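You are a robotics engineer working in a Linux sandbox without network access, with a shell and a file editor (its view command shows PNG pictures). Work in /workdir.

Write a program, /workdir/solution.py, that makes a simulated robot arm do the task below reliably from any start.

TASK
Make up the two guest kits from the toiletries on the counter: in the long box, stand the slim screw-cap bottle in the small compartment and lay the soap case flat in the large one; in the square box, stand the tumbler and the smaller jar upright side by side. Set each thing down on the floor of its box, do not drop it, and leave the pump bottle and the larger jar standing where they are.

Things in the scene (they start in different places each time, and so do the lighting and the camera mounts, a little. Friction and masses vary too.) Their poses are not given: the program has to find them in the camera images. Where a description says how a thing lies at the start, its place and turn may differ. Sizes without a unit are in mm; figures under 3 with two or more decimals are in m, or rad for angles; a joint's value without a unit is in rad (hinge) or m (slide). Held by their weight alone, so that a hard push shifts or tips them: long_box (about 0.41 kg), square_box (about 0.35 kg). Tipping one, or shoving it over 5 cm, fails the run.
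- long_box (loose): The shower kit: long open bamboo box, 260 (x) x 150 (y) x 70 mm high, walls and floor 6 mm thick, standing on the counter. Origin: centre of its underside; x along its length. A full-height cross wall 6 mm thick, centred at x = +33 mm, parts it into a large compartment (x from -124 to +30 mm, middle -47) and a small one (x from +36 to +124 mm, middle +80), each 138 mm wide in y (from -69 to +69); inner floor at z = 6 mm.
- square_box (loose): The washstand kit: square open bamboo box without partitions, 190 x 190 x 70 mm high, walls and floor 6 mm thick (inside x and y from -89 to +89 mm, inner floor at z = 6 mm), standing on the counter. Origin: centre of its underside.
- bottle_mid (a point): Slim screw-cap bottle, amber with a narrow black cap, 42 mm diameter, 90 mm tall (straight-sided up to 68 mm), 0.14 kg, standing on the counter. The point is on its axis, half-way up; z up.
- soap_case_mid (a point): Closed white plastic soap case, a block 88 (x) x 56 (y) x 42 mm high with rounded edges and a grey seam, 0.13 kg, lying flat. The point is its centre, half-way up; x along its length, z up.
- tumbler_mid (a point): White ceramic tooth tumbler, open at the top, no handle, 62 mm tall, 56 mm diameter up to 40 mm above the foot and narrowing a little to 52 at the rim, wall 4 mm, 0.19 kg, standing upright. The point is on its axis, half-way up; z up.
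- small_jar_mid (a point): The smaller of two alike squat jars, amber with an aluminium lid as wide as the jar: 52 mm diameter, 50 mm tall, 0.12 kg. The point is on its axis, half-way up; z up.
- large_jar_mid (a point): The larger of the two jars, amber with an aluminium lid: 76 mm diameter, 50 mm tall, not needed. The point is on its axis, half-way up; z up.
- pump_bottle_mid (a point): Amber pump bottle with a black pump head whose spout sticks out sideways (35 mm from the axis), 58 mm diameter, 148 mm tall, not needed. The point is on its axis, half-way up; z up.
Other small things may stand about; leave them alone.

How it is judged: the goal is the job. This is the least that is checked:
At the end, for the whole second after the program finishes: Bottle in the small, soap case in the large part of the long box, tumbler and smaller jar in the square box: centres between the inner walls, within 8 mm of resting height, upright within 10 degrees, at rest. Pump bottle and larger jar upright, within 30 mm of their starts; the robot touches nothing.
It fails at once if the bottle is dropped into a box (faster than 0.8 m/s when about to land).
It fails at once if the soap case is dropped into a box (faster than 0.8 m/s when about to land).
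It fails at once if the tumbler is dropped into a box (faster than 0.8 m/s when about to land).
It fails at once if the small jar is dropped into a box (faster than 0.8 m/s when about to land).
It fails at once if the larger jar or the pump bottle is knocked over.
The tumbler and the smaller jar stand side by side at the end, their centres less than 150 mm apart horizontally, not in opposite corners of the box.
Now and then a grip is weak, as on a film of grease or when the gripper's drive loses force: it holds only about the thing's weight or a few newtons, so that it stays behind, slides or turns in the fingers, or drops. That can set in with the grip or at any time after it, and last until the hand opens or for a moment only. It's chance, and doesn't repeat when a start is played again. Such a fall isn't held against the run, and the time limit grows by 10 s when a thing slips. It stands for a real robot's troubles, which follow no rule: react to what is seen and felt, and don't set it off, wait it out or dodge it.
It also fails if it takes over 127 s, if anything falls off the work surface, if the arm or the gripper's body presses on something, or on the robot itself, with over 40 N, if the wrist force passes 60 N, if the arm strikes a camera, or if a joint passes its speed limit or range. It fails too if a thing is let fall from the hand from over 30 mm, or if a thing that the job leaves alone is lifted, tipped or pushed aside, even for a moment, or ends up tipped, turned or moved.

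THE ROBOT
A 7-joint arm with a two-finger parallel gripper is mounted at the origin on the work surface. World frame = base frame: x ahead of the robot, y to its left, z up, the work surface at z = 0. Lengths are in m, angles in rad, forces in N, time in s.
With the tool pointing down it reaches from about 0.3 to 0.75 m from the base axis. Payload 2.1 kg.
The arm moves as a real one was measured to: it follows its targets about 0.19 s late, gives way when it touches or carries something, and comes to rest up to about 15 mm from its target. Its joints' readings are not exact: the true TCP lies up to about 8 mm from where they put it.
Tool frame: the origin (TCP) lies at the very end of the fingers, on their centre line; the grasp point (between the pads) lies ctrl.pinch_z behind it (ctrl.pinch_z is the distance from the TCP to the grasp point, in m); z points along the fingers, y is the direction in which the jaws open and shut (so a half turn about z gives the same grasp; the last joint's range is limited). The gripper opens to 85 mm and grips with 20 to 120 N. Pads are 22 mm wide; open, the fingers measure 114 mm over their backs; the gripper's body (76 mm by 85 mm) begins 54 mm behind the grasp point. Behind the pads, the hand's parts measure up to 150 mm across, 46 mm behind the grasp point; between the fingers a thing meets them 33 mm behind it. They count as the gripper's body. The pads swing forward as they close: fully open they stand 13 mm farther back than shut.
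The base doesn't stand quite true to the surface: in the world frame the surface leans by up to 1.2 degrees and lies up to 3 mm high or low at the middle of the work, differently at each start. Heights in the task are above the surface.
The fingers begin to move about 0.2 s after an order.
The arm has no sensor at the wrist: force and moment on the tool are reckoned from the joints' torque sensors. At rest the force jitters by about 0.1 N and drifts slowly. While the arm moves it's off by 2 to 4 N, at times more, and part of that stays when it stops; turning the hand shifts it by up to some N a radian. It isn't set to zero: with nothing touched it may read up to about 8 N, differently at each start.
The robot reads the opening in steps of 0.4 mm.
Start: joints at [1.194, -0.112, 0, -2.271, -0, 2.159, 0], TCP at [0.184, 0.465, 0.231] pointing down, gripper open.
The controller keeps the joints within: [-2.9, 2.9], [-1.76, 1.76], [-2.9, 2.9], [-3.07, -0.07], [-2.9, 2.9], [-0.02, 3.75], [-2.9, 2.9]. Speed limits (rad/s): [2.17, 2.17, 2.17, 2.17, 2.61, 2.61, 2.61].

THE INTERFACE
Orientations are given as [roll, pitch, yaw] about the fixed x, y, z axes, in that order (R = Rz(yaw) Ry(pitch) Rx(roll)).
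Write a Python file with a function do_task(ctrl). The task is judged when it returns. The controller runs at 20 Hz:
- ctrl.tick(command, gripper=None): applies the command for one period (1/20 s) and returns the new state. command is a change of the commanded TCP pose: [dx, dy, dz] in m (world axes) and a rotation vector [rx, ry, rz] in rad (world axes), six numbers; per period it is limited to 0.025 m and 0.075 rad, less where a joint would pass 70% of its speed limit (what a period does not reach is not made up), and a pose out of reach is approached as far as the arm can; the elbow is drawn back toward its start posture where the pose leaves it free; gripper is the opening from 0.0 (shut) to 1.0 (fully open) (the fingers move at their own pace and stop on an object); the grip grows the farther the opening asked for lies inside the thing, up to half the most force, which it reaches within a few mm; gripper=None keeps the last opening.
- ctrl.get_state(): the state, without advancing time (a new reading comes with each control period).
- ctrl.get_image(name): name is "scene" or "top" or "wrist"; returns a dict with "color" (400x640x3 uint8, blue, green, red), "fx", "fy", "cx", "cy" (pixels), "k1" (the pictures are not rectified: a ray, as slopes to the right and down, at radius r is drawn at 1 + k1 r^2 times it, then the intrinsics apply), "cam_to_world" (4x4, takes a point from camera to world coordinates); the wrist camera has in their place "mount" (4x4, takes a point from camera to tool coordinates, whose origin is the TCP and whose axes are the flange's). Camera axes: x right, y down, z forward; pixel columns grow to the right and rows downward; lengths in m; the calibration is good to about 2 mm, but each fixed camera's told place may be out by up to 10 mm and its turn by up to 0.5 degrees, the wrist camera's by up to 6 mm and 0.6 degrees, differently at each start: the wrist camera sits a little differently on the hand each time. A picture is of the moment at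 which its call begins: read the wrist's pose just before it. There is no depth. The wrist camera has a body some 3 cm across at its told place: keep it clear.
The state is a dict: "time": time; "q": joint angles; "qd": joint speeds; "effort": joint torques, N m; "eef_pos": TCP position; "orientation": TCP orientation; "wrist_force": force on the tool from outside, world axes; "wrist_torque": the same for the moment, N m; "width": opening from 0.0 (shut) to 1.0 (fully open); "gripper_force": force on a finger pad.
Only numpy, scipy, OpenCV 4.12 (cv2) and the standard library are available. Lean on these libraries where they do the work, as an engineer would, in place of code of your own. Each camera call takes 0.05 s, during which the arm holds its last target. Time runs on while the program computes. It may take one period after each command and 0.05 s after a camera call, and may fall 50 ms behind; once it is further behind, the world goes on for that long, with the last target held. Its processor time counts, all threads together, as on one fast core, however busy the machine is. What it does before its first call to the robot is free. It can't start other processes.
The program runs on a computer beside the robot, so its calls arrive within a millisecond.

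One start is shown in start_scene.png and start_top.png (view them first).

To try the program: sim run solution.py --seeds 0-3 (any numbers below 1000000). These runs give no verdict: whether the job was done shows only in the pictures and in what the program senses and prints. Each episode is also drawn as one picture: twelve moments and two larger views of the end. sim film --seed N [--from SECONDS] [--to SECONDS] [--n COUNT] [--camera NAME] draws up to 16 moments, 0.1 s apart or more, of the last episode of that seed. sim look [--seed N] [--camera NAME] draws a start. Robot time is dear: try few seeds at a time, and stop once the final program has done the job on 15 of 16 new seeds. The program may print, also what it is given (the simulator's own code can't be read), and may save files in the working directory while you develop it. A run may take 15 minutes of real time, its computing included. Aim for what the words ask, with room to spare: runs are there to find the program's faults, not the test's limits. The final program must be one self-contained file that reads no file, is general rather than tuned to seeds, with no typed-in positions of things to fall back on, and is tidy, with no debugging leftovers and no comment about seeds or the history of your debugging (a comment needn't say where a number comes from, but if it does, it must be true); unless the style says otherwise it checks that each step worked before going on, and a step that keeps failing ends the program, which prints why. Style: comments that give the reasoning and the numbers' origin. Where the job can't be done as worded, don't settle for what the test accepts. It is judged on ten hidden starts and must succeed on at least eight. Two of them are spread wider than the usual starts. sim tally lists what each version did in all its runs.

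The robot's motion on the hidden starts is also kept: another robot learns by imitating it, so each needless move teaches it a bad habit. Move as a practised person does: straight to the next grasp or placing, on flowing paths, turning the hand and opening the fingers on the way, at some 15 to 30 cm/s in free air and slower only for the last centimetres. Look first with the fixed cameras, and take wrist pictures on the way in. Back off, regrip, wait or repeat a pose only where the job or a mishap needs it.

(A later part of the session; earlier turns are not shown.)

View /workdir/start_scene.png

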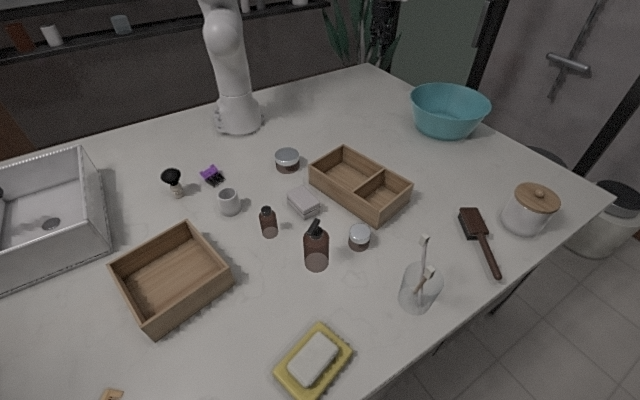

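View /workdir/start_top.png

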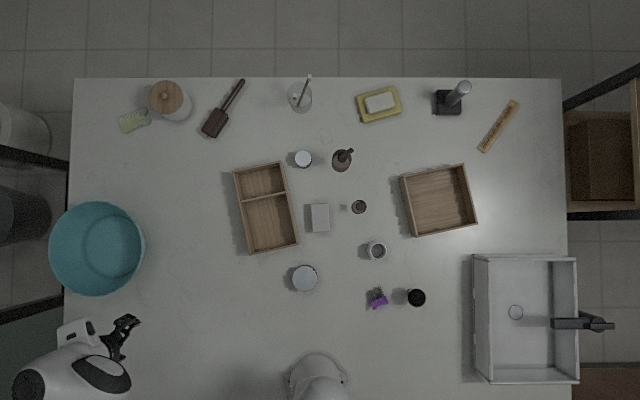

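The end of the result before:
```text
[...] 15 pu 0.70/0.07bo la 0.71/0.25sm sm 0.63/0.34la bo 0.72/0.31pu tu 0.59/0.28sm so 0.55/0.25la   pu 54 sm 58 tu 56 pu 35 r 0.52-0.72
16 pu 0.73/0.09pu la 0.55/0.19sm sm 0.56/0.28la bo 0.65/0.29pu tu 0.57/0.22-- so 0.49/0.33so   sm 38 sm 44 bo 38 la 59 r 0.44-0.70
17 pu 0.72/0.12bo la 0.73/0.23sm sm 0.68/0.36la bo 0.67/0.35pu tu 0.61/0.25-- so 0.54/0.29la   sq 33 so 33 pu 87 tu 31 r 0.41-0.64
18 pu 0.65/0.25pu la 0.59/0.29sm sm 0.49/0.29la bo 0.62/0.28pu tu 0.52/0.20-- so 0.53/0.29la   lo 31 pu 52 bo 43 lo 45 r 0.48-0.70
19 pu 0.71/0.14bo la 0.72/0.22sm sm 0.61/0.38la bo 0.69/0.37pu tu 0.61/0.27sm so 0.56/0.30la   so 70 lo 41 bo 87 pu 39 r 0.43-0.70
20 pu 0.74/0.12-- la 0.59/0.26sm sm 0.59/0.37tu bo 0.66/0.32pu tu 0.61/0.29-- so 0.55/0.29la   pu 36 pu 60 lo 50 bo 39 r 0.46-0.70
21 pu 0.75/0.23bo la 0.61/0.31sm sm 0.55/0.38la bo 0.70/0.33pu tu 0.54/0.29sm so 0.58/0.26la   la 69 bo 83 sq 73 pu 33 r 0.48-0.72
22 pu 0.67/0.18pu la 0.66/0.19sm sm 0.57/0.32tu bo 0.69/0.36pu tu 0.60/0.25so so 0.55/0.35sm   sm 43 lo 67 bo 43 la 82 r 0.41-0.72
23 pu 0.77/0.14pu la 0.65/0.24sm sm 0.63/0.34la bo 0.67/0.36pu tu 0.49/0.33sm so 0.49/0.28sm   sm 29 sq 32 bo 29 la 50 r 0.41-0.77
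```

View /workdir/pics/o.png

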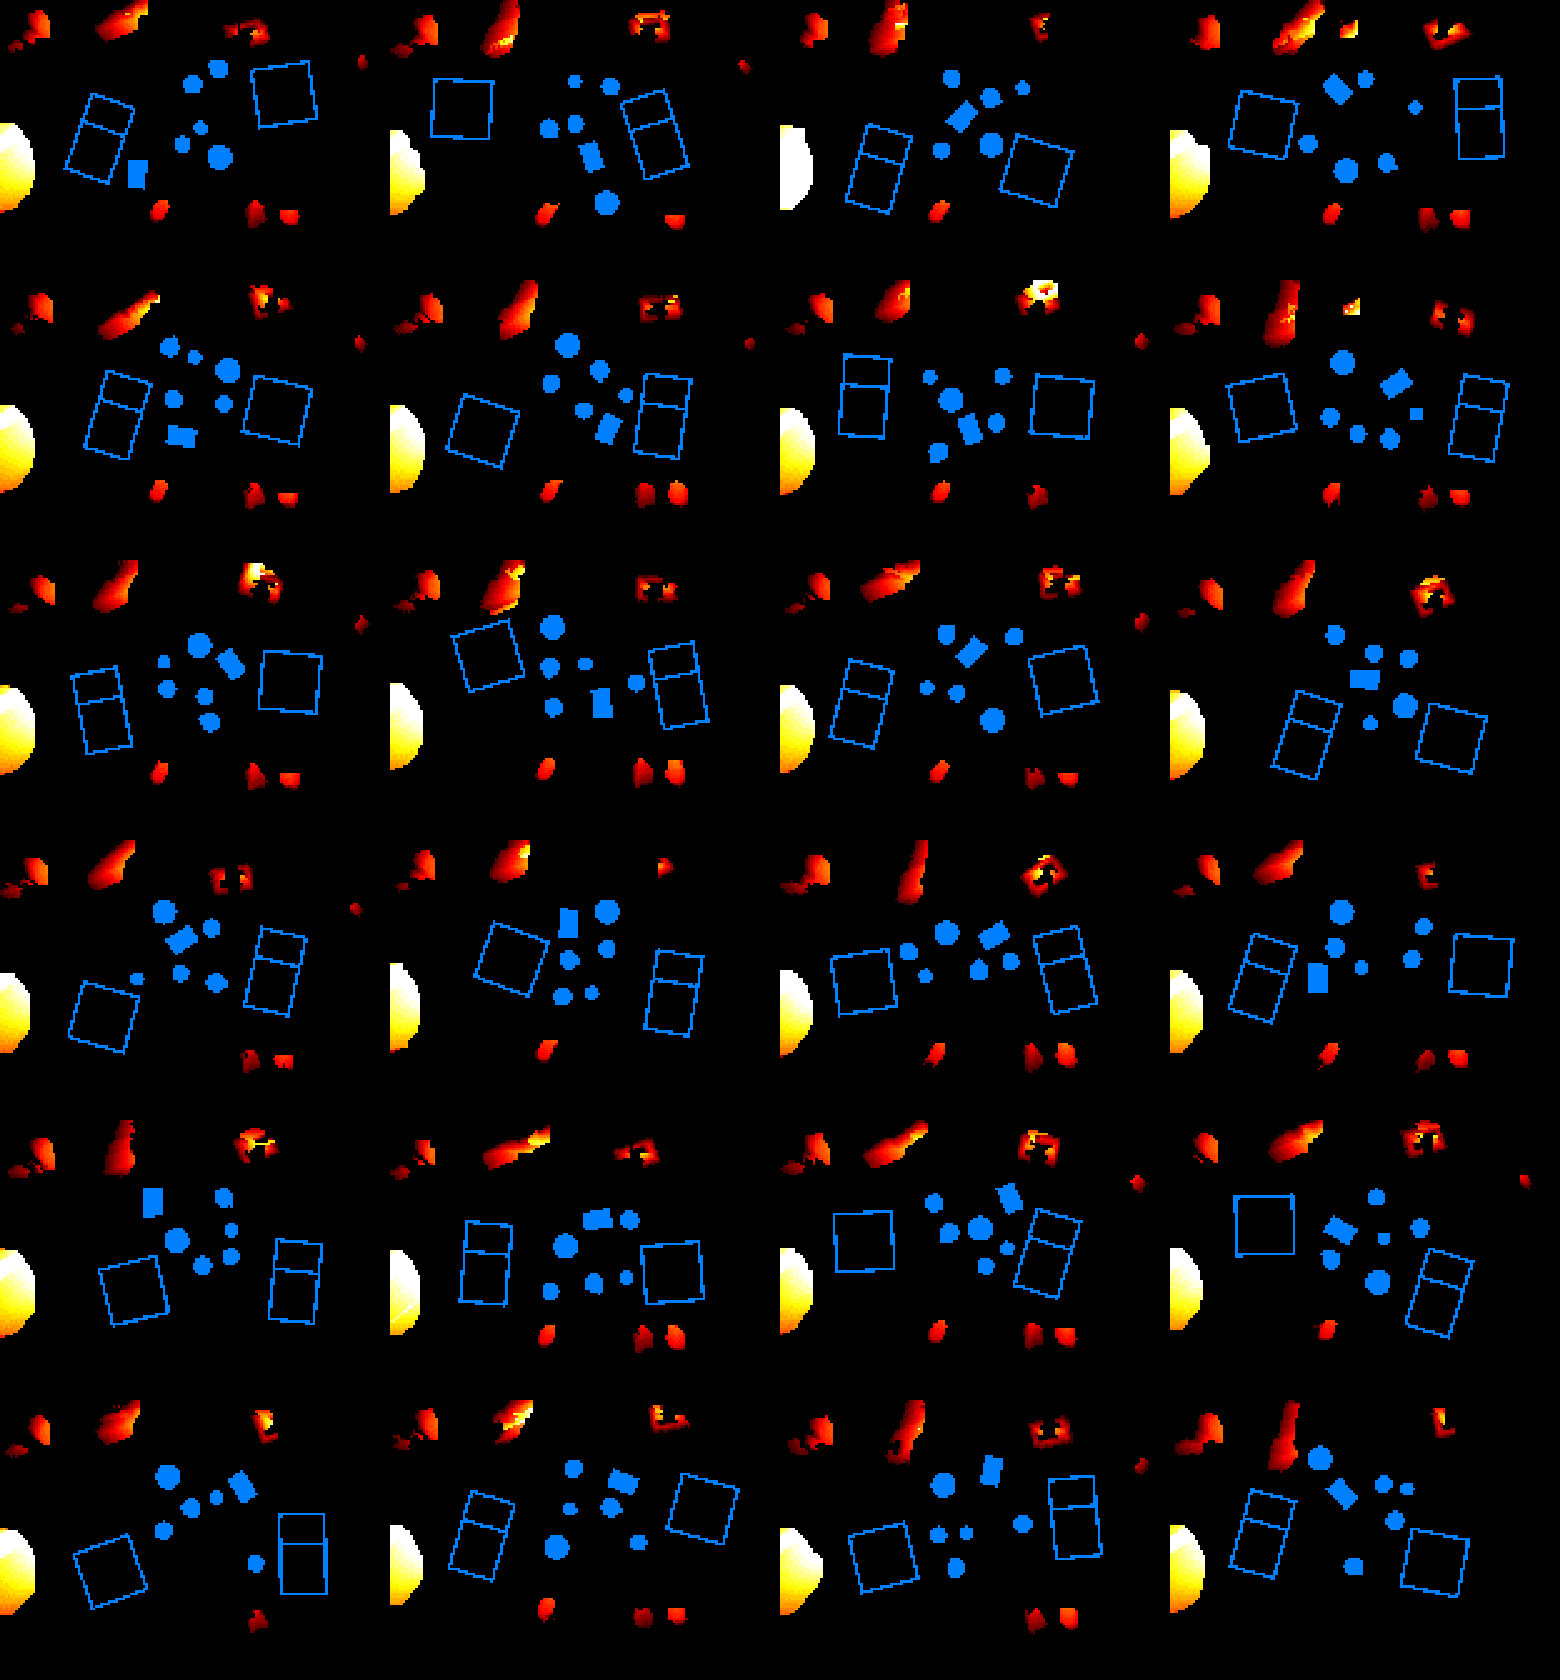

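```bash
cd /workdir; sim run dev.py --seeds 0-1; ls runs
```

```text
seed 0: ran (25.86 s, 1.86 s of it while the program computed)
  peaks (forces smoothed over 0.04 s; joint_speed as a share of its limit): {'wrist_N': 27.85, 'joint_speed': 0.53}
  printed:
    next small jar 2.06 [0.48 0.04 0.01 1.57 0.  ] 0.07 [0.02]
    grip small jar 5.21 50.66 63.23 [ 1.01 -6.16  9.15]
    down small jar 8.51 3.22 [-7.4 -7.1 -6.9 -7.  -7.  -6.8 -6.4 -6.6 -6.2 -6.2 -6.2 -6.1]
    next bottle 8.81 [ 0.53 -0.02  0.04  0.17  0.  ] 0.06 [0.05]
    placed small jar True [14.93 37.16  6.  ]
    grip bottle 12.01 40.18 60.49 [-2.83 -0.73 43.45]
    down bottle 14.16 11.50 [-6.9 -6.2 -6.6 -6.9 -5.7 -4.8 -6.  -6.7 -7.9 -8.3 25.2 25.2]
    next tumbler 14.46 [ 0.67  0.01  0.02 -0.18  0.  ] 0.08 [0.02]
    placed bottle True [91.25 -5.11  6.  ]
    grip tumbler 18.06 53.80 64.52 [-4.52  1.65 16.28]
    down tumbler 21.26 2.54 [-8.1 -7.  -6.9 -6.7 -6.7 -7.2 -6.9 -7.  -7.2 -7.  -7.  -6.6]
    next soap case 21.56 [ 0.36  0.19  0.01 -0.03  0.  ] 0.08 [0.01]
    placed tumbler True [-26.15  -4.64   6.  ]
    Traceback (most recent call last):
      File "/workdir/dev.py", line 1222, in do_task
        try: _do(Spy(ctrl))
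             ~~~^^^^^^^^^^^
      File "/workdir/dev.py", line 1200, in do_task
        Job(ctrl).run()
        ~~~~~~~~~~~~~^^
      File "/workdir/dev.py", line 1187, in run
        self.pick(thing, config, opening)
        ~~~~~~~~~^^^^^^^^^^^^^^^^^^^^^^^^
      File "/workdir/dev.py", line 1119, in pick
        self.go(config, opening=opening, anchor=thing, on_picture=on_picture, on_step=on_step)
        ~~~~~~~^^^^^^^^^^^^^^^^^^^^^^^^^^^^^^^^^^^^^^^^^^^^^^^^^^^^^^^^^^^^^^^^^^^^^^^^^^^^^^^
      File "/workdir/dev.py", line 1100, in go
        self.follow(plan_path(self.config, goal, points, self.things.values(), self.clutter), **options)
        ~~~~~~~~~~~^^^^^^^^^^^^^^^^^^^^^^^^^^^^^^^^^^^^^^^^^^^^^^^^^^^^^^^^^^^^^^^^^^^^^^^^^^^^^^^^^^^^^
      File "/workdir/dev.py", line 1086, in follow
        raise Mishap("the hand met something")
    program.Mishap: the hand met something
    
    end 24.5583
seed 1: ran (33.27 s, 3.12 s of it while the program computed)
  peaks (forces smoothed over 0.04 s; joint_speed as a share of its limit): {'wrist_N': 18.9, 'joint_speed': 0.48}
  printed:
    next small jar 3.37 [0.55 0.03 0.01 1.4  0.  ] 0.07 [0.01]
    grip small jar 6.82 50.66 62.96 [-1.87 -8.34 15.49]
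    down small jar 10.47 8.56 [-2.1 -2.6 -2.4 -2.2 -2.2 -2.  -1.2 -1.4 -0.4  0.3  0.2  0.2]
    next bottle 10.77 [0.68 0.04 0.04 0.87 0.  ] 0.06 [0.06]
    placed small jar True [-34.83  -7.6    6.  ]
    grip bottle 14.62 40.53 60.50 [-4.18 -4.05 40.65]
    down bottle 17.47 1.61 [-2.4 -2.2 -2.  -1.8 -1.8 -2.  -1.5 -1.4 -1.5 -0.3 -0.2 -0.7]
    next tumbler 17.77 [ 0.67 -0.08  0.02  0.87  0.  ] 0.08 [0.03]
    placed bottle True [83.13  1.85  6.  ]
    grip tumbler 20.02 53.45 65.50 [-3.12 -6.68 19.48]
    down tumbler 23.22 15.81 [-1.9 -2.3 -2.4 -3.2 -3.5 -3.9 -1.4 -1.7 -1.9 -0.8  4.9  4.9]
    next soap case 23.52 [ 0.44 -0.02  0.01  0.33  0.  ] 0.08 [0.07]
    placed tumbler True [ 36.32 -11.3    6.  ]
    grip soap case 27.27 54.85 65.17 [-3.56 -1.42 14.21]
    down soap case 30.52 3.89 [-3.1 -3.1 -2.5 -2.2 -2.2 -2.4 -3.  -3.1 -2.9 -1.3 -2.1 -1.3]
    placed soap case True [-34.6  -10.01   6.  ]
    end 31.9667
seed 0 drawn, picture: /workdir/pics/film_30_0.png
seed 1 drawn, picture: /workdir/pics/film_30_1.png
2 run
r1799214771_10388.pkl
r1799214785_10389.pkl
```

```bash
cd /workdir; wc -l p*_*.py; cat > an.py <<'E'
import pickle,sys,glob,numpy as np,dev as S
np.set_printoptions(precision=1,suppress=True,linewidth=220)
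R=pickle.load(open(sorted(glob.glob('runs/*'))[int(sys.argv[1])],'rb'))
a,b=float(sys.argv[2]),float(sys.argv[3])
for l in R['log']: print(l)
for st,c,tool,tg,cmd,err,sl,op in R['trace']:
    if a<st['time']<b: print('%.2f'%st['time'],c[:3]*1e3,'%.2f'%c[3],'off',S.difference(tool,S.tool_pose(c))*1e3,'err',err*1e3,sl.round().astype(int),'%.0f %.0f'%(st['width']*85,st['gripper_force']),st['wrist_force'])
E
python3 an.py -2 3.5 9.5
```

View /workdir/pics/film_30_0.png

```text
  568 p1_vision.py
  261 p2_hand.py
  373 p3_task.py
   21 plan_t.py
 1223 total
next small jar 2.06 [0.48 0.04 0.01 1.57 0.  ] 0.07 [0.02]
locate 4.16 False ['bo', 'sm', 'so'] 0.53 116 [ 0.64 -0.46  0.09  0.28 -0.1  -7.56]
shows small jar 1.00 59
grip small jar 5.21 50.66 63.23 [ 1.01 -6.16  9.15]
locate 5.71 True ['la', 'bo'] 0.46 93 [-0.52 -0.81 -0.18 -1.12  0.34 -0.69]
locate 6.11 True ['la', 'pu', 'tu', 'bo'] 0.61 202 [ 0.47  1.4  -2.87  1.56  1.63 -1.1 ]
locate 6.51 True ['sq', 'la', 'pu', 'bo'] 0.59 134 [ 0.86  0.89 -0.58  0.66  0.12 -1.46]
locate 6.91 True ['sq'] 0.68 25 [-0.14  0.03  0.01 -0.01  0.17 -0.44]
locate 7.31 True ['sq'] 0.59 22 [ 0.49  0.44 -0.29  0.24 -0.24  0.07]
locate 7.71 True ['sq'] 0.00 0 [-0. -0.  0. -0.  0. -0.]
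down small jar 8.51 3.22 [-7.4 -7.1 -6.9 -7.  -7.  -6.8 -6.4 -6.6 -6.2 -6.2 -6.2 -6.1]
next bottle 8.81 [ 0.53 -0.02  0.04  0.17  0.  ] 0.06 [0.05]
locate 9.26 True ['sq'] 0.00 0 [-0. -0.  0.  0.  0.  0.]
shows small jar 0.83 41
placed small jar True [14.93 37.16  6.  ]
locate 9.66 True ['sq', 'sm'] 0.60 93 [ 1.05  0.46  0.63  0.31 -0.34  0.  ]
locate 10.06 True ['sq', 'la', 'pu', 'bo', 'sm'] 0.55 166 [ 0.95  0.41  1.13  0.97 -0.73 -0.18]
locate 10.46 True ['sq', 'la', 'bo', 'sm'] 0.68 155 [ 1.29  0.4  -1.63  0.72 -0.47 -0.06]
shows bottle 1.00 47
locate 10.86 True ['la', 'bo'] 0.66 112 [ 0.58 -0.72 -0.36 -0.78  0.15  0.3 ]
grip bottle 12.01 40.18 60.49 [-2.83 -0.73 43.45]
locate 12.46 True ['la'] 0.49 49 [ 0.15 -0.25  0.33 -0.1  -0.05  0.04]
shows bottle 0.68 38
locate 12.86 True ['lo', 'la', 'so'] 0.58 77 [-0.67  1.29  0.5   0.95  0.4  -1.86]
shows bottle 0.66 38
locate 13.26 True ['lo', 'so'] 0.83 30 [-0.17  0.43  0.11  0.34  0.17 -0.27]
shows bottle 0.63 38
locate 13.66 True ['lo'] 0.56 27 [-0.32 -0.79 -2.31 -0.92  0.35  0.24]
shows bottle 0.89 38
locate 14.06 True ['lo'] 0.93 15 [ 0.15  0.49 -0.55  0.21  0.21  0.61]
shows bottle 0.82 38
down bottle 14.16 11.50 [-6.9 -6.2 -6.6 -6.9 -5.7 -4.8 -6.  -6.7 -7.9 -8.3 25.2 25.2]
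next tumbler 14.46 [ 0.67  0.01  0.02 -0.18  0.  ] 0.08 [0.02]
locate 14.91 True ['lo'] 0.93 14 [ 0.2   0.62 -0.61  0.23  0.11  0.41]
shows bottle 0.77 53
placed bottle True [91.25 -5.11  6.  ]
locate 15.31 True ['lo', 'bo'] 0.77 86 [-1.22  1.05 -0.43  1.16  1.43  0.69]
locate 15.71 True ['lo', 'tu', 'bo'] 0.44 87 [-0.89  0.78  0.15  0.46  0.49 -0.72]
locate 16.11 True ['tu'] 0.62 84 [ 0.72 -0.86 -0.56 -0.06 -0.22 -0.13]
shows tumbler 0.89 84
grip tumbler 18.06 53.80 64.52 [-4.52  1.65 16.28]
locate 18.51 True [] 0.00 0 [-0.  0.  0.  0. -0. -0.]
locate 18.91 True ['sq', 'pu', 'sm'] 0.93 14 [-0.16  0.91 -0.57  0.79  0.29  0.24]
locate 19.31 True ['sq', 'sm'] 0.57 30 [-0.48 -0.64 -0.18 -0.34  0.37 -0.2 ]
locate 19.71 True ['sq', 'la', 'sm'] 0.26 66 [ 0.3  -0.99 -0.4  -0.64 -0.06 -0.49]
locate 20.11 True ['sq', 'sm'] 0.27 37 [ 1.08 -0.99  2.06 -0.56 -0.81 -0.21]
locate 20.51 True ['sq'] 0.04 25 [ 0.18  0.02  0.01  0.01 -0.06 -0.03]
down tumbler 21.26 2.54 [-8.1 -7.  -6.9 -6.7 -6.7 -7.2 -6.9 -7.  -7.2 -7.  -7.  -6.6]
next soap case 21.56 [ 0.36  0.19  0.01 -0.03  0.  ] 0.08 [0.01]
locate 22.01 True ['sq', 'sm'] 0.33 39 [-1.51 -0.46 -0.12 -0.22  0.76 -0.1 ]
shows tumbler 0.79 53
placed tumbler True [-26.15  -4.64   6.  ]
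locate 22.41 True ['sq', 'tu', 'sm'] 0.56 166 [ 0.29  0.13  1.31 -0.48 -0.44  0.94]
locate 22.81 True ['sq', 'la', 'tu'] 0.70 88 [ 2.08 -0.82  0.81 -0.57 -1.34 -1.5 ]
locate 23.21 True ['la'] 0.51 39 [-0.72 -1.14  0.09 -0.56  0.33 -0.08]
locate 23.61 True ['la', 'so'] 0.33 99 [-0.89 -0.55 -0.83 -0.29  0.42  0.56]
shows soap case 0.51 41
locate 24.01 True ['so'] 0.32 63 [-0.43  0.64  0.    0.15  0.17 -0.03]
3.51 [375.7 188.2 129.1] 1.44 off [-35.   37.7  18.7  11.3   0.5 -39.6] err [ 7.2  1.7 -2.3 -2.9  2.7  1.8] [-1  1 -1 -1 -1  1 -1] 74 0 [-0.4  4.8 -5.5]
3.56 [383.3 177.3 125.1] 1.45 off [-36.7  39.3  19.6  12.6   0.  -38.9] err [ 6.4  1.2 -1.9 -1.4  2.8  1.3] [-1  1 -1 -1 -1  1 -1] 74 0 [-0.9  4.8 -5.6]
3.61 [390.9 166.4 121.1] 1.46 off [-37.6  40.2  19.9  14.   -0.5 -36.7] err [ 5.4  0.9 -1.3  0.2  2.8  1.1] [-1  1 -1 -1 -1  1 -1] 74 0 [-0.8  4.1 -6.7]
3.66 [398.5 155.5 117.1] 1.47 off [-37.8  40.3  19.7  15.   -1.  -35.2] err [ 4.4  0.8 -0.7  1.8  2.6  1.3] [-1  1 -1 -1 -1  1 -1] 74 0 [ 0.4  4.  -5.8]
3.71 [406.1 144.6 113.1] 1.48 off [-37.8  39.8  18.9  14.9  -2.2 -33.8] err [ 3.4  0.7 -0.3  3.6  2.4  1.8] [-1  1 -1  0 -1  1 -1] 74 0 [ 0.2  4.3 -5.7]
3.76 [413.7 133.7 109.1] 1.49 off [-37.8  38.9  17.9  13.4  -3.9 -32.3] err [2.5 0.4 0.  5.2 2.  2.4] [-1  1 -1  0 -1  1 -1] 74 0 [-0.4  4.3 -6.3]
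3.86 [426.6 115.1 102.4] 1.50 off [-34.2  34.2  16.    8.   -9.7 -27.4] err [ 1.6 -0.   0.2  6.5  1.4  3.2] [-1  1 -1  1  0  1 -1] 74 0 [-0.3  2.2 -5.6]
3.91 [436.5 100.9  97.2] 1.52 off [-36.5  38.4  18.    5.3 -11.4 -33.8] err [ 0.8 -0.6  0.4  7.1 -0.2  4.1] [-1  1 -1  1  0  1 -1] 74 0 [-0.4  3.7 -6.2]
3.96 [444.1  90.   93.2] 1.53 off [-36.4  40.8  19.2   6.3 -12.7 -35.5] err [-0.1 -1.1  0.7  7.4 -1.8  4.4] [-1  1 -1  1  1  1 -1] 74 0 [-1.9  4.8 -5.4]
4.01 [451.7  79.1  89.1] 1.54 off [-35.5  42.9  20.6  10.3 -13.4 -36.9] err [-0.8 -1.1  1.2  8.  -3.5  4.4] [-1  1 -1  1  1  1 -1] 74 0 [-1.2  5.4 -5.4]
4.06 [459.   68.7  84.9] 1.55 off [-33.8  43.9  22.   14.5 -13.2 -39.3] err [-1.4 -0.8  1.9  9.4 -5.1  4.3] [-1  1 -1  1  1  1 -1] 74 0 [-1.   5.7 -5.3]
4.11 [465.2  59.7  80.5] 1.55 off [-30.9  42.5  23.3  17.7 -12.7 -40.7] err [-1.7 -0.3  2.8 11.4 -6.5  3.8] [-1  1 -1  1  1  1 -1] 74 0 [-0.3  4.3 -5.2]
4.16 [470.2  52.5  75.5] 1.56 off [-26.9  38.8  24.9  18.8 -12.3 -39.8] err [-1.9  0.1  3.7 13.8 -7.8  2.9] [-1  1 -1  1  1  1 -1] 74 0 [-0.1  4.7 -5. ]
4.26 [475.6  44.8  64.8] 1.57 off [-15.6  23.9  27.   15.1 -12.  -40.1] err [-1.9  0.4  4.6 16.  -9.1  1.7] [-1  1 -1  1  1  1 -1] 74 0 [ 1.8  2.2 -5.6]
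4.31 [477.7  41.7  53.6] 1.57 off [-11.7  17.2  33.3   9.9 -10.6 -38.1] err [ -1.6   0.3   5.6  17.7 -10.6   0.1] [-1  1  0  1  1  1 -1] 74 0 [ 0.6  2.8 -6.8]
4.36 [478.4  40.8  45.4] 1.57 off [ -7.4  10.3  36.1   6.3 -10.2 -33.2] err [ -1.4  -0.    6.5  18.3 -11.8  -1.8] [-1  1  0  1  1  1 -1] 74 0 [-0.6  2.4 -6.5]
4.41 [478.7  40.4  38.5] 1.57 off [ -3.6   4.7  36.5   3.9 -10.7 -26.8] err [ -1.1  -0.5   7.4  18.5 -12.8  -3.6] [-1  1  0  1  1  1 -1] 74 0 [-0.7  2.7 -6. ]
4.46 [478.8  40.2  32.6] 1.57 off [ -1.1   1.   34.4   1.1 -10.3 -19.8] err [ -0.8  -1.    8.2  18.5 -14.   -5. ] [-1  1  1  0  1  1 -1] 74 0 [ 0.6  2.2 -4.7]
4.51 [478.8  40.1  27.7] 1.57 off [ -0.1  -1.   30.2  -2.6  -7.7 -12.8] err [ -0.6  -1.5   8.9  18.2 -15.1  -5.8] [-1  1  1  0  1  1 -1] 74 0 [ 0.   2.  -4.5]
4.56 [478.9  40.1  23.6] 1.57 off [-0.3 -1.5 24.7 -6.8 -3.7 -6.3] err [ -0.4  -1.9   9.2  17.5 -15.7  -6. ] [-1  1  1  0  1  1 -1] 74 0 [-0.2  3.  -5.5]
4.61 [478.9  40.   20.2] 1.57 off [ -1.2  -0.9  18.7 -11.    1.   -0.6] err [ -0.4  -2.1   9.2  16.4 -15.7  -5.6] [-1  1  1  1  1  1 -1] 74 0 [-1.6  3.6 -5.9]
4.66 [478.9  40.   17.2] 1.57 off [ -2.1   0.2  12.9 -14.9   5.    4. ] err [ -0.7  -2.1   8.9  14.7 -15.1  -4.8] [-1  1  1  1  1  1 -1] 74 0 [-1.8  3.4 -6.6]
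4.71 [478.9  40.   14.9] 1.57 off [ -2.6   1.5   7.9 -17.9   7.8   7.4] err [ -1.1  -1.9   8.3  12.6 -14.   -3.7] [-1  1  1  1  1  1 -1] 74 0 [-1.2  4.  -5.8]
4.76 [478.9  40.   13.5] 1.57 off [ -2.4   2.7   3.4 -19.8   8.9   9.8] err [ -1.5  -1.6   7.4  10.3 -12.7  -2.4] [-1  1  1  1  1  1 -1] 74 0 [-0.9  3.7 -7.2]
4.81 [478.9  40.   13.5] 1.57 off [ -1.6   3.5  -1.  -20.4   9.   11.1] err [ -1.7  -1.1   6.4   7.8 -11.5  -1. ] [-1  1  1  1  1  1 -1] 74 0 [-1.6  3.9 -6.6]
4.86 [478.9  40.   13.5] 1.57 off [ -0.7   3.9  -4.  -20.    8.6  11.5] err [ -1.9  -0.6   5.4   5.5 -10.5   0.4] [-1  1  1  1  1  1 -1] 74 0 [-1.3  3.6 -6.9]
4.91 [478.9  40.   13.5] 1.57 off [  0.4   3.7  -5.7 -19.    8.   11.2] err [-1.8 -0.2  4.5  3.4 -9.7  1.7] [-1  1  1  1  1  1 -1] 74 0 [-1.2  3.9 -6.9]
4.96 [478.9  40.   13.5] 1.57 off [  1.4   3.2  -6.2 -17.3   7.3  10.2] err [-1.6  0.2  3.7  1.5 -9.   2.9] [-1  1  1  1  1  1 -1] 74 0 [-1.5  4.1 -7. ]
5.01 [478.9  40.   13.5] 1.57 off [  2.4   2.4  -5.9 -15.    6.2   8.5] err [-1.3  0.5  3.  -0.1 -8.3  3.9] [-1  1  1  1  1  1 -1] 74 0 [-1.7  3.9 -6.7]
5.06 [478.9  40.   13.5] 1.57 off [  3.5   1.3  -5.7 -13.    5.1   6.5] err [-1.   0.7  2.4 -1.5 -7.8  4.6] [-1  1  1  1  1  1 -1] 68 0 [-1.   3.7 -6.4]
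5.11 [478.9  40.   13.5] 1.57 off [  4.4   0.3  -5.4 -11.2   4.    4.4] err [-0.5  0.7  1.9 -2.6 -7.4  5.1] [-1  1  1  1  1  1 -1] 61 0 [-1.6  3.6 -6.1]
5.16 [478.9  40.   13.5] 1.57 off [ 4.9 -0.6 -5.4 -9.4  3.5  2.3] err [ 0.1  0.6  1.4 -3.5 -7.1  5.3] [-1  1  1  1  1  1 -1] 54 0 [-2.4  3.3 -6.3]
5.21 [478.9  40.   13.5] 1.57 off [ 6.2 -0.9 -4.4 -7.   0.1  0.5] err [ 0.1  0.6  1.4 -3.5 -7.1  5.3] [-1  1  1  1  1  1 -1] 51 63 [-0.8  3.  -6.1]
5.26 [478.9  40.   15.6] 1.57 off [ 6.6 -1.  -5.8 -4.6 -1.2 -1.1] err [ 1.   0.4  0.9 -4.2 -7.3  5.1] [0 0 0 1 0 0 0] 51 63 [-1.3  2.9 -6.4]
5.31 [478.9  40.   18.1] 1.57 off [ 6.6 -0.9 -8.3 -2.8 -0.9 -2.2] err [ 1.9  0.3  0.5 -4.5 -7.6  4.8] [0 0 0 0 0 0 0] 51 63 [-1.2  3.2 -7. ]
5.36 [479.   39.9  23. ] 1.57 off [  6.3  -0.8 -13.5  -1.6  -0.2  -2.9] err [ 2.7  0.2  0.1 -4.6 -7.8  4.4] [ 1 -1  0  0 -1  0  0] 51 63 [-1.2  3.4 -6.9]
5.41 [479.   39.8  29.5] 1.57 off [  5.3  -0.9 -20.3  -1.3   1.4  -3.1] err [ 3.3  0.1 -0.5 -4.6 -7.8  3.9] [ 1 -1 -1 -1 -1 -1  1] 51 63 [-0.7  3.3 -6.9]
5.46 [479.1  39.6  37.9] 1.57 off [  3.   -1.1 -28.8  -2.4   7.   -4.1] err [ 3.8 -0.  -1.4 -4.7 -7.4  3.6] [ 1 -1 -1 -1 -1 -1  1] 51 63 [-0.6  2.6 -7.5]
5.51 [479.3  39.3  48. ] 1.57 off [ -0.5  -0.7 -38.2  -4.2  16.6  -5.9] err [ 4.  -0.2 -2.6 -5.  -6.2  3. ] [ 1 -1 -1 -1 -1 -1  1] 51 63 [-0.7  2.8 -8.9]
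5.56 [479.7  38.6  59.9] 1.57 off [ -3.9   0.2 -47.5  -6.   25.2  -6.8] err [ 3.6 -0.4 -4.1 -5.7 -3.4  2.1] [ 1 -1 -1 -1 -1 -1  1] 51 63 [-1.2  3.  -9.2]
5.61 [480.3  37.5  73.3] 1.57 off [ -6.2   2.  -56.1  -7.3  31.   -6.1] err [ 2.8 -0.5 -6.  -6.6  0.4  1.1] [ 1 -1 -1 -1 -1 -1  1] 51 63 [-1.8  3.6 -9.4]
5.66 [481.1  35.9  87.2] 1.57 off [ -7.5   4.5 -62.3  -7.7  34.1  -4.4] err [ 2.  -0.4 -8.1 -7.6  4.6  0.2] [ 1 -1 -1 -1 -1 -1  1] 51 63 [-1.3  3.3 -9.7]
5.71 [482.4  33.7  99.6] 1.57 off [ -8.2   7.5 -64.5  -7.4  34.5  -2.1] err [  1.2  -0.2 -10.1  -8.6   8.9  -0.5] [ 1 -1 -1 -1 -1 -1  1] 51 63 [ 0.   3.1 -9.7]
5.81 [485.6  27.6 115.8] 1.56 off [ -9.7  13.  -53.4  -4.2  29.3   2. ] err [  0.6   0.3 -12.   -9.5  12.7  -1.1] [ 1 -1 -1  0 -1 -1  1] 51 63 [-1.   5.5 -8.2]
5.86 [489.3  20.8 123.9] 1.55 off [-11.7  19.2 -46.7   0.7  22.7   6.1] err [  0.2   1.1 -13.4  -9.6  15.9  -1.5] [ 0 -1 -1  0 -1 -1  0] 51 63 [ 0.   5.  -7.2]
5.91 [493.1  13.8 128.2] 1.55 off [-13.8  24.3 -36.6   5.2  16.3  10.7] err [ -0.2   1.9 -14.3  -9.1  18.   -2. ] [ 0 -1 -1  1 -1 -1  0] 51 63 [-1.3  4.3 -7.1]
5.96 [498.    4.8 131.1] 1.54 off [-16.   29.8 -25.1   9.3   8.8  17.2] err [ -0.5   2.8 -14.6  -7.9  19.1  -2.4] [-1  0 -1  1  0 -1  0] 51 63 [-1.2  4.  -6.6]
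6.01 [503.8  -6.  132.6] 1.53 off [-18.1  35.3 -13.2  12.6  -0.2  21.3] err [ -0.8   3.5 -14.3  -6.4  19.2  -2.4] [-1  0 -1  1  0 -1 -1] 51 63 [-1.1  6.  -6.7]
6.06 [510.3 -18.  133.1] 1.52 off [-20.2  40.3  -2.2  16.2  -9.4  26. ] err [ -0.9   4.1 -13.3  -4.6  18.1  -2.7] [-1  0 -1  1  0 -1 -1] 51 63 [-1.   5.9 -5.8]
6.11 [516.9 -30.2 133.2] 1.51 off [-22.3  43.6   6.5  19.5 -16.6  31. ] err [ -0.8   4.6 -11.6  -2.5  16.   -3.1] [-1  1 -1  1  1 -1 -1] 51 63 [-1.2  6.2 -5.7]
6.21 [528.2 -51.  133.1] 1.50 off [-24.8  42.1  12.4  19.9 -21.2  32. ] err [-0.8  4.8 -9.6 -0.  13.3 -3.2] [-1  1 -1  1  1 -1 -1] 51 63 [ 0.7  2.8 -5.7]
6.26 [536.7 -66.8 132.8] 1.48 off [-30.2  45.7  13.7  17.  -21.1  37. ] err [-1.3  4.4 -7.2  2.2 10.1 -3.3] [-1  1 -1  1  1 -1 -1] 51 63 [-0.7  3.8 -7. ]
6.31 [543.3 -79.  132.3] 1.47 off [-33.3  45.7  13.8  13.8 -19.4  38.6] err [-2.1  4.  -5.2  3.8  7.3 -3.2] [-1  1 -1  1  1 -1 -1] 51 63 [-1.5  5.4 -6.5]
6.36 [549.9 -91.2 131.5] 1.46 off [-35.3  45.2  13.5  11.3 -17.4  38.7] err [-3.3  3.5 -3.5  4.8  5.2 -3.1] [-1  1 -1  1  1 -1 -1] 51 63 [-0.8  4.5 -6.4]
6.41 [ 556.5 -103.3  130.3] 1.45 off [-36.2  44.2  13.1   8.9 -15.1  38.2] err [-4.7  3.1 -2.1  5.5  3.5 -3. ] [-1  1 -1  1  1 -1 -1] 51 63 [-0.8  3.6 -6.4]
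6.46 [ 563.1 -115.5  128.9] 1.44 off [-36.2  43.1  12.4   6.4 -12.8  37.5] err [-6.1  2.6 -1.   6.   2.1 -3.1] [-1  1 -1  1  1 -1 -1] 51 63 [-1.1  4.2 -6.4]
6.51 [ 569.6 -127.6  127.5] 1.43 off [-35.6  42.4  11.5   4.1 -10.5  36.9] err [-7.3  2.  -0.2  6.2  1.1 -3.2] [-1  1 -1  1  1 -1 -1] 51 63 [-1.1  3.8 -6.5]
6.61 [ 580.8 -148.3  125. ] 1.42 off [-30.9  39.3   8.2   0.3  -5.5  31.7] err [-8.3  1.5  0.4  6.2  0.3 -3.5] [-1  1 -1  1  1 -1 -1] 51 63 [ 0.4  3.2 -6.9]
6.66 [ 589.3 -164.1  123.1] 1.40 off [-32.8  44.    7.1  -2.3  -2.8  36.5] err [-9.3  0.9  0.7  5.7 -0.2 -3.7] [-1  1 -1  1  1 -1 -1] 51 63 [ 0.3  4.9 -7. ]
6.71 [ 595.9 -176.3  121.6] 1.39 off [-32.8  45.7   5.9  -3.6  -0.2  37.5] err [-10.2   0.5   0.8   5.   -0.3  -3.7] [-1  1 -1  1  1 -1 -1] 51 63 [ 0.2  5.9 -7.8]
6.76 [ 602.4 -188.4  120.2] 1.38 off [-32.2  46.8   5.1  -4.5   1.8  37.6] err [-11.1   0.3   0.8   4.2  -0.   -3.6] [-1  1 -1  1  1 -1 -1] 51 63 [-1.3  5.5 -7.6]
6.81 [ 609.  -200.5  118.6] 1.37 off [-31.3  46.8   4.9  -5.6   3.   37.5] err [-11.8   0.4   0.7   3.4   0.4  -3.5] [-1  1 -1  1  1 -1 -1] 51 63 [-1.   4.8 -7.7]
6.86 [ 615.2 -212.   117. ] 1.36 off [-29.9  45.8   5.1  -6.6   3.9  36.7] err [-12.4   0.3   0.5   2.5   0.9  -3.6] [-1  1 -1  1  1 -1 -1] 51 63 [-0.   5.1 -7.6]
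6.91 [ 620.6 -222.   115. ] 1.35 off [-27.8  43.    5.8  -7.3   4.5  34.8] err [-12.8   0.2   0.5   1.5   1.4  -3.7] [-1  1 -1  1  1 -1 -1] 51 63 [ 0.2  4.7 -6.1]
7.01 [ 627.4 -234.6  109.4] 1.34 off [-20.7  31.2   8.5  -7.8   5.3  26.2] err [-13.1   0.1   0.5   0.5   2.   -3.8] [-1  1 -1  1  1 -1 -1] 51 63 [ 1.   2.6 -7.7]
7.06 [ 630.6 -240.6  102.8] 1.34 off [-18.4  26.6  13.2  -7.8   5.6  23.6] err [-13.4  -0.3   0.5  -0.6   2.7  -4. ] [-1  1  0  1  1  0 -1] 51 63 [ 0.2  3.2 -6.9]
7.11 [ 632.2 -243.5   95.5] 1.34 off [-15.   20.7  17.9  -7.2   5.9  19.2] err [-13.7  -0.6   0.5  -1.7   3.3  -3.9] [-1  1  0  1  1  0 -1] 51 63 [-0.3  4.  -6.4]
7.16 [ 633.2 -245.3   85.9] 1.34 off [-10.3  14.6  24.4  -7.4   2.5  15.1] err [-14.   -0.9   0.5  -2.5   4.   -3.8] [-1  1  0  1  1  0 -1] 51 63 [ 0.6  3.2 -5.4]
7.21 [ 633.6 -246.    74.7] 1.33 off [-5.5  9.2 31.4 -7.2 -1.  12.1] err [-14.1  -1.2   0.6  -3.4   4.1  -3.6] [-1  1  1  0  1  1 -1] 51 63 [ 1.4  3.7 -6.4]
7.26 [ 633.7 -246.3   64.3] 1.33 off [-1.6  5.5 36.1 -5.2 -1.8 10.2] err [-13.8  -1.5   0.7  -4.1   3.6  -3.2] [-1  1  1  0  1  1 -1] 51 63 [ 1.6  3.2 -6.5]
7.31 [ 633.7 -246.3   55.5] 1.33 off [ 1.8  3.4 37.4 -3.3 -2.8  9.4] err [-13.3  -1.6   0.9  -4.5   3.1  -2.6] [-1  1  1  0  1  1 -1] 51 63 [ 2.   2.1 -6.1]
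7.41 [ 633.7 -246.4   43.8] 1.33 off [ 5.   3.  29.   0.  -0.3  9.4] err [-12.6  -1.6   1.1  -4.6   2.6  -1.7] [-1  1  1 -1  1  1 -1] 51 63 [ 1.7  3.  -7.1]
7.46 [ 633.8 -246.4   36.8] 1.33 off [ 4.7  3.8 25.1  1.5  3.9 10.3] err [-11.8  -1.1   0.9  -4.4   2.7  -0.4] [-1  1  1 -1  1  1 -1] 51 63 [ 1.7  2.9 -7.8]
7.51 [ 633.8 -246.4   32.5] 1.33 off [ 4.1  4.7 18.9  2.4  7.7 11.2] err [-11.3  -0.5   0.4  -4.    3.6   0.9] [-1  1  1 -1  1  1 -1] 51 63 [ 1.7  4.7 -7.1]
7.56 [ 633.8 -246.4   28.8] 1.33 off [ 3.4  5.4 12.9  2.8 10.7 12.2] err [-10.9   0.1  -0.4  -3.7   4.9   2.3] [-1  1  1 -1  1  1 -1] 51 63 [ 1.6  4.9 -7.1]
7.61 [ 633.8 -246.4   25.8] 1.33 off [ 2.9  5.8  7.2  3.2 12.6 12.7] err [-10.6   0.8  -1.5  -3.3   6.5   3.8] [-1  1  1 -1  1  1 -1] 51 63 [ 1.5  4.8 -8.1]
7.66 [ 633.8 -246.4   23.3] 1.33 off [ 2.4  5.8  2.7  3.5 13.1 12.5] err [-10.4   1.5  -2.9  -3.    8.2   5.2] [-1  1  1 -1  1  1 -1] 51 63 [ 1.8  4.7 -8.3]
7.71 [ 633.8 -246.4   20.9] 1.33 off [ 2.2  5.5 -0.2  4.  12.4 11.7] err [-10.2   2.1  -4.4  -2.6   9.7   6.5] [-1  1  1  0  1  1 -1] 51 63 [ 1.5  4.9 -8.6]
7.81 [ 633.8 -246.4   17.5] 1.33 off [ 2.7  4.  -1.8  5.3  7.2  8.5] err [-10.    2.7  -5.8  -2.1  11.    7.7] [-1  1  1  0  1  1 -1] 51 63 [ 1.8  4.9 -8.3]
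7.86 [ 633.8 -246.4   14.9] 1.33 off [3.1 3.2 0.4 6.2 4.2 6.7] err [-9.7  3.1 -7.  -1.4 11.6  8.6] [-1  1  1  0  1  1 -1] 51 63 [ 1.6  4.7 -7.4]
7.91 [ 633.8 -246.4   12.9] 1.33 off [3.9 2.3 2.8 6.6 0.4 5.1] err [-9.2  3.4 -7.7 -0.6 11.7  9.2] [-1  1  1  1  1  1 -1] 51 63 [ 1.7  4.8 -7.3]
7.96 [ 633.8 -246.4   10.9] 1.33 off [ 5.2  1.4  5.4  6.8 -4.2  3.8] err [-8.7  3.5 -8.   0.2 11.3  9.6] [-1  1  1  1  1  1 -1] 51 63 [ 1.2  4.3 -7.4]
8.01 [ 633.8 -246.4    8.9] 1.33 off [ 6.5  0.7  8.   7.1 -8.8  2.7] err [-8.   3.6 -7.9  1.  10.4  9.8] [-1  1  1  1  1  1 -1] 51 63 [ 1.3  4.3 -7.1]
8.06 [ 633.8 -246.4    6.9] 1.33 off [  7.6   0.3  10.3   7.6 -12.8   1.9] err [-7.2  3.6 -7.6  1.8  8.9 10. ] [-1  1  1  1  1  1 -1] 51 63 [ 1.8  4.4 -6.9]
8.11 [ 633.8 -246.4    5.2] 1.33 off [  8.4   0.3  12.2   8.6 -16.    1.4] err [-6.2  3.6 -7.   2.7  7.  10.1] [-1  1  1  1  1  1 -1] 51 63 [ 1.8  4.6 -7. ]
8.16 [ 633.8 -246.4    5.2] 1.33 off [  8.7   0.4  11.8   9.7 -17.6   1.5] err [-6.2  3.6 -7.   2.7  7.  10.1] [-1  1  1  1  1  1 -1] 51 63 [ 1.7  4.6 -6.8]
8.21 [ 633.8 -246.4    5.2] 1.33 off [  8.8   0.5  11.2  10.2 -18.1   2.5] err [-6.2  3.6 -7.   2.7  7.  10.1] [-1  1  1  1  1  1 -1] 51 63 [ 1.4  4.4 -6.4]
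8.26 [ 633.8 -246.4    5.2] 1.33 off [  8.7   0.6  10.3  10.5 -17.9   3.9] err [-6.2  3.6 -7.   2.7  7.  10.1] [-1  1  1  1  1  1 -1] 51 63 [ 1.3  4.3 -6.6]
8.31 [ 633.8 -246.4    5.2] 1.33 off [  8.6   0.6   9.3  10.6 -17.7   5.6] err [-6.2  3.6 -7.   2.7  7.  10.1] [-1  1  1  1  1  1 -1] 51 63 [ 0.9  4.2 -6.2]
8.36 [ 633.8 -246.4    5.2] 1.33 off [  8.5   0.6   8.5  10.7 -17.4   7. ] err [-6.2  3.6 -7.   2.7  7.  10.1] [-1  1  1  1  1  1 -1] 51 63 [ 1.1  3.8 -6.2]
8.41 [ 633.8 -246.4    5.2] 1.33 off [  8.4   0.6   7.8  10.8 -17.2   7.9] err [-6.2  3.6 -7.   2.7  7.  10.1] [-1  1  1  1  1  1 -1] 51 63 [ 0.7  4.  -6.2]
8.46 [ 633.8 -246.4    5.2] 1.33 off [  8.4   0.6   7.4  10.8 -17.    8.6] err [-6.2  3.6 -7.   2.7  7.  10.1] [-1  1  1  1  1  1 -1] 51 63 [ 1.   4.  -6.1]
8.51 [ 633.8 -246.4    5.2] 1.33 off [  8.4   0.6   7.2  10.8 -17.    8.9] err [-6.2  3.6 -7.   2.7  7.  10.1] [-1  1  1  1  1  1 -1] 51 63 [ 1.1  4.1 -6.1]
8.56 [ 642.1 -245.7   12.4] 1.33 off [  0.   -0.   -0.2  10.7 -17.    9.1] err [-6.2  3.6 -7.   2.7  7.  10.1] [0 1 1 1 0 0 0] 51 63 [ 1.   4.1 -5.9]
8.61 [ 642.1 -245.7   12.4] 1.33 off [  0.   -0.1  -0.3  10.5 -16.9   9. ] err [-6.2  3.6 -7.   2.7  7.  10.1] [ 0  1  1  1  0  1 -1] 51 63 [ 0.4  3.9 -6.6]
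8.66 [ 642.1 -245.7   12.4] 1.33 off [  0.9  -0.3   0.3   8.7 -17.6   7.2] err [-6.2  3.6 -7.   2.7  7.  10.1] [ 0  1  1  1  0  1 -1] 51 63 [-0.   3.8 -6.8]
8.71 [ 642.1 -245.7   12.4] 1.33 off [  2.6  -0.4   1.6   6.2 -19.9   5.7] err [-6.2  3.6 -7.   2.7  7.  10.1] [ 0  1  1  1  0  1 -1] 51 63 [ 0.6  3.9 -6.4]
8.76 [ 642.1 -245.7   12.4] 1.33 off [  4.6  -0.3   3.1   4.1 -22.7   4.7] err [-6.2  3.6 -7.   2.7  7.  10.1] [ 0  1  1  1  0  1 -1] 57 0 [ 1.1  4.1 -5.7]
8.81 [ 642.1 -245.7   12.4] 1.33 off [  6.6  -0.2   4.6   2.2 -25.6   4.2] err [-6.2  3.6 -7.   2.7  7.  10.1] [ 0  1  1  1  0  1 -1] 62 0 [ 1.   4.1 -5.5]
8.86 [ 642.1 -245.7   14.5] 1.33 off [  8.1  -0.    3.6   0.8 -27.8   4. ] err [-4.7  3.6 -5.9  3.1  2.4 10.8] [0 0 0 1 0 0 0] 63 0 [ 1.1  4.2 -5.2]
8.91 [ 642.1 -245.7   16.9] 1.33 off [  9.    0.1   1.8  -0.1 -29.1   3.7] err [-3.5  3.6 -5.   3.2 -1.8 11.4] [0 0 0 0 0 0 0] 63 0 [ 1.2  4.2 -5.3]
8.96 [ 642.1 -245.7   21.8] 1.33 off [  8.6   0.1  -3.1  -0.5 -26.1   2.8] err [-2.3  3.6 -4.2  3.1 -5.5 11.9] [ 0 -1 -1  0 -1 -1  0] 63 0 [ 1.   3.8 -5.3]
9.01 [ 642.1 -245.7   28.4] 1.33 off [  6.4   0.2 -10.1   0.2 -17.6   1.1] err [-1.4  3.6 -3.6  3.  -8.2 12.1] [ 1 -1 -1 -1 -1 -1  1] 63 0 [ 0.7  3.5 -5.3]
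9.06 [ 642.1 -245.7   36.8] 1.33 off [  3.2   0.3 -19.2   1.3  -5.7  -1.8] err [-0.9  3.7 -3.4  3.  -9.3 12.1] [ 1 -1 -1 -1 -1 -1  1] 63 0 [ 0.   3.4 -6.2]
9.11 [ 642.1 -245.7   46.9] 1.33 off [  0.2   0.1 -29.3   1.8   5.4  -6.2] err [-1.   3.7 -3.6  3.3 -8.5 11.5] [ 1 -1 -1 -1 -1 -1  1] 63 1 [ 1.   3.2 -7.9]
9.16 [ 642.  -245.5   58.7] 1.33 off [ -1.8  -0.3 -39.6   1.8  13.6 -10.2] err [-1.4  3.7 -4.4  3.5 -6.3 10.3] [ 1 -1 -1 -1 -1 -1  1] 63 0 [ 0.8  3.8 -7.4]
9.21 [ 641.7 -245.    70.2] 1.33 off [ -2.8  -1.2 -47.5   1.4  19.2 -10.7] err [-1.9  3.7 -5.5  3.8 -3.5  8.5] [ 1 -1 -1 -1 -1 -1  1] 63 0 [ 0.5  3.3 -7.3]
9.26 [ 641.1 -243.7   79.8] 1.32 off [ -2.4  -2.8 -50.8   0.8  22.   -6.4] err [-2.5  3.6 -7.   3.9 -0.6  6.5] [ 1 -1 -1 -1 -1 -1  1] 63 0 [ 0.3  3.5 -6.7]
9.36 [ 639.1 -239.4   91.1] 1.30 off [  0.9  -7.4 -42.2  -0.1  20.9  11. ] err [-2.9  3.4 -8.6  3.9  2.2  4.4] [ 1 -1 -1 -1 -1 -1  1] 63 0 [ 2.6  4.6 -6.8]
9.41 [ 636.4 -233.6   96.6] 1.27 off [  4.5 -13.  -36.2  -0.1  17.7  36.8] err [ -3.    3.1 -10.    3.8   4.6   2.4] [ 1 -1 -1 -1  0 -1  1] 63 0 [ 0.5  3.4 -6.7]
9.46 [ 633.4 -227.3   99.5] 1.24 off [  8.3 -18.4 -27.6   1.3  13.9  59.2] err [ -2.9   2.7 -10.9   3.7   6.4   0.7] [ 1 -1 -1 -1  0  0  1] 63 0 [ 0.8  2.6 -5.9]
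```

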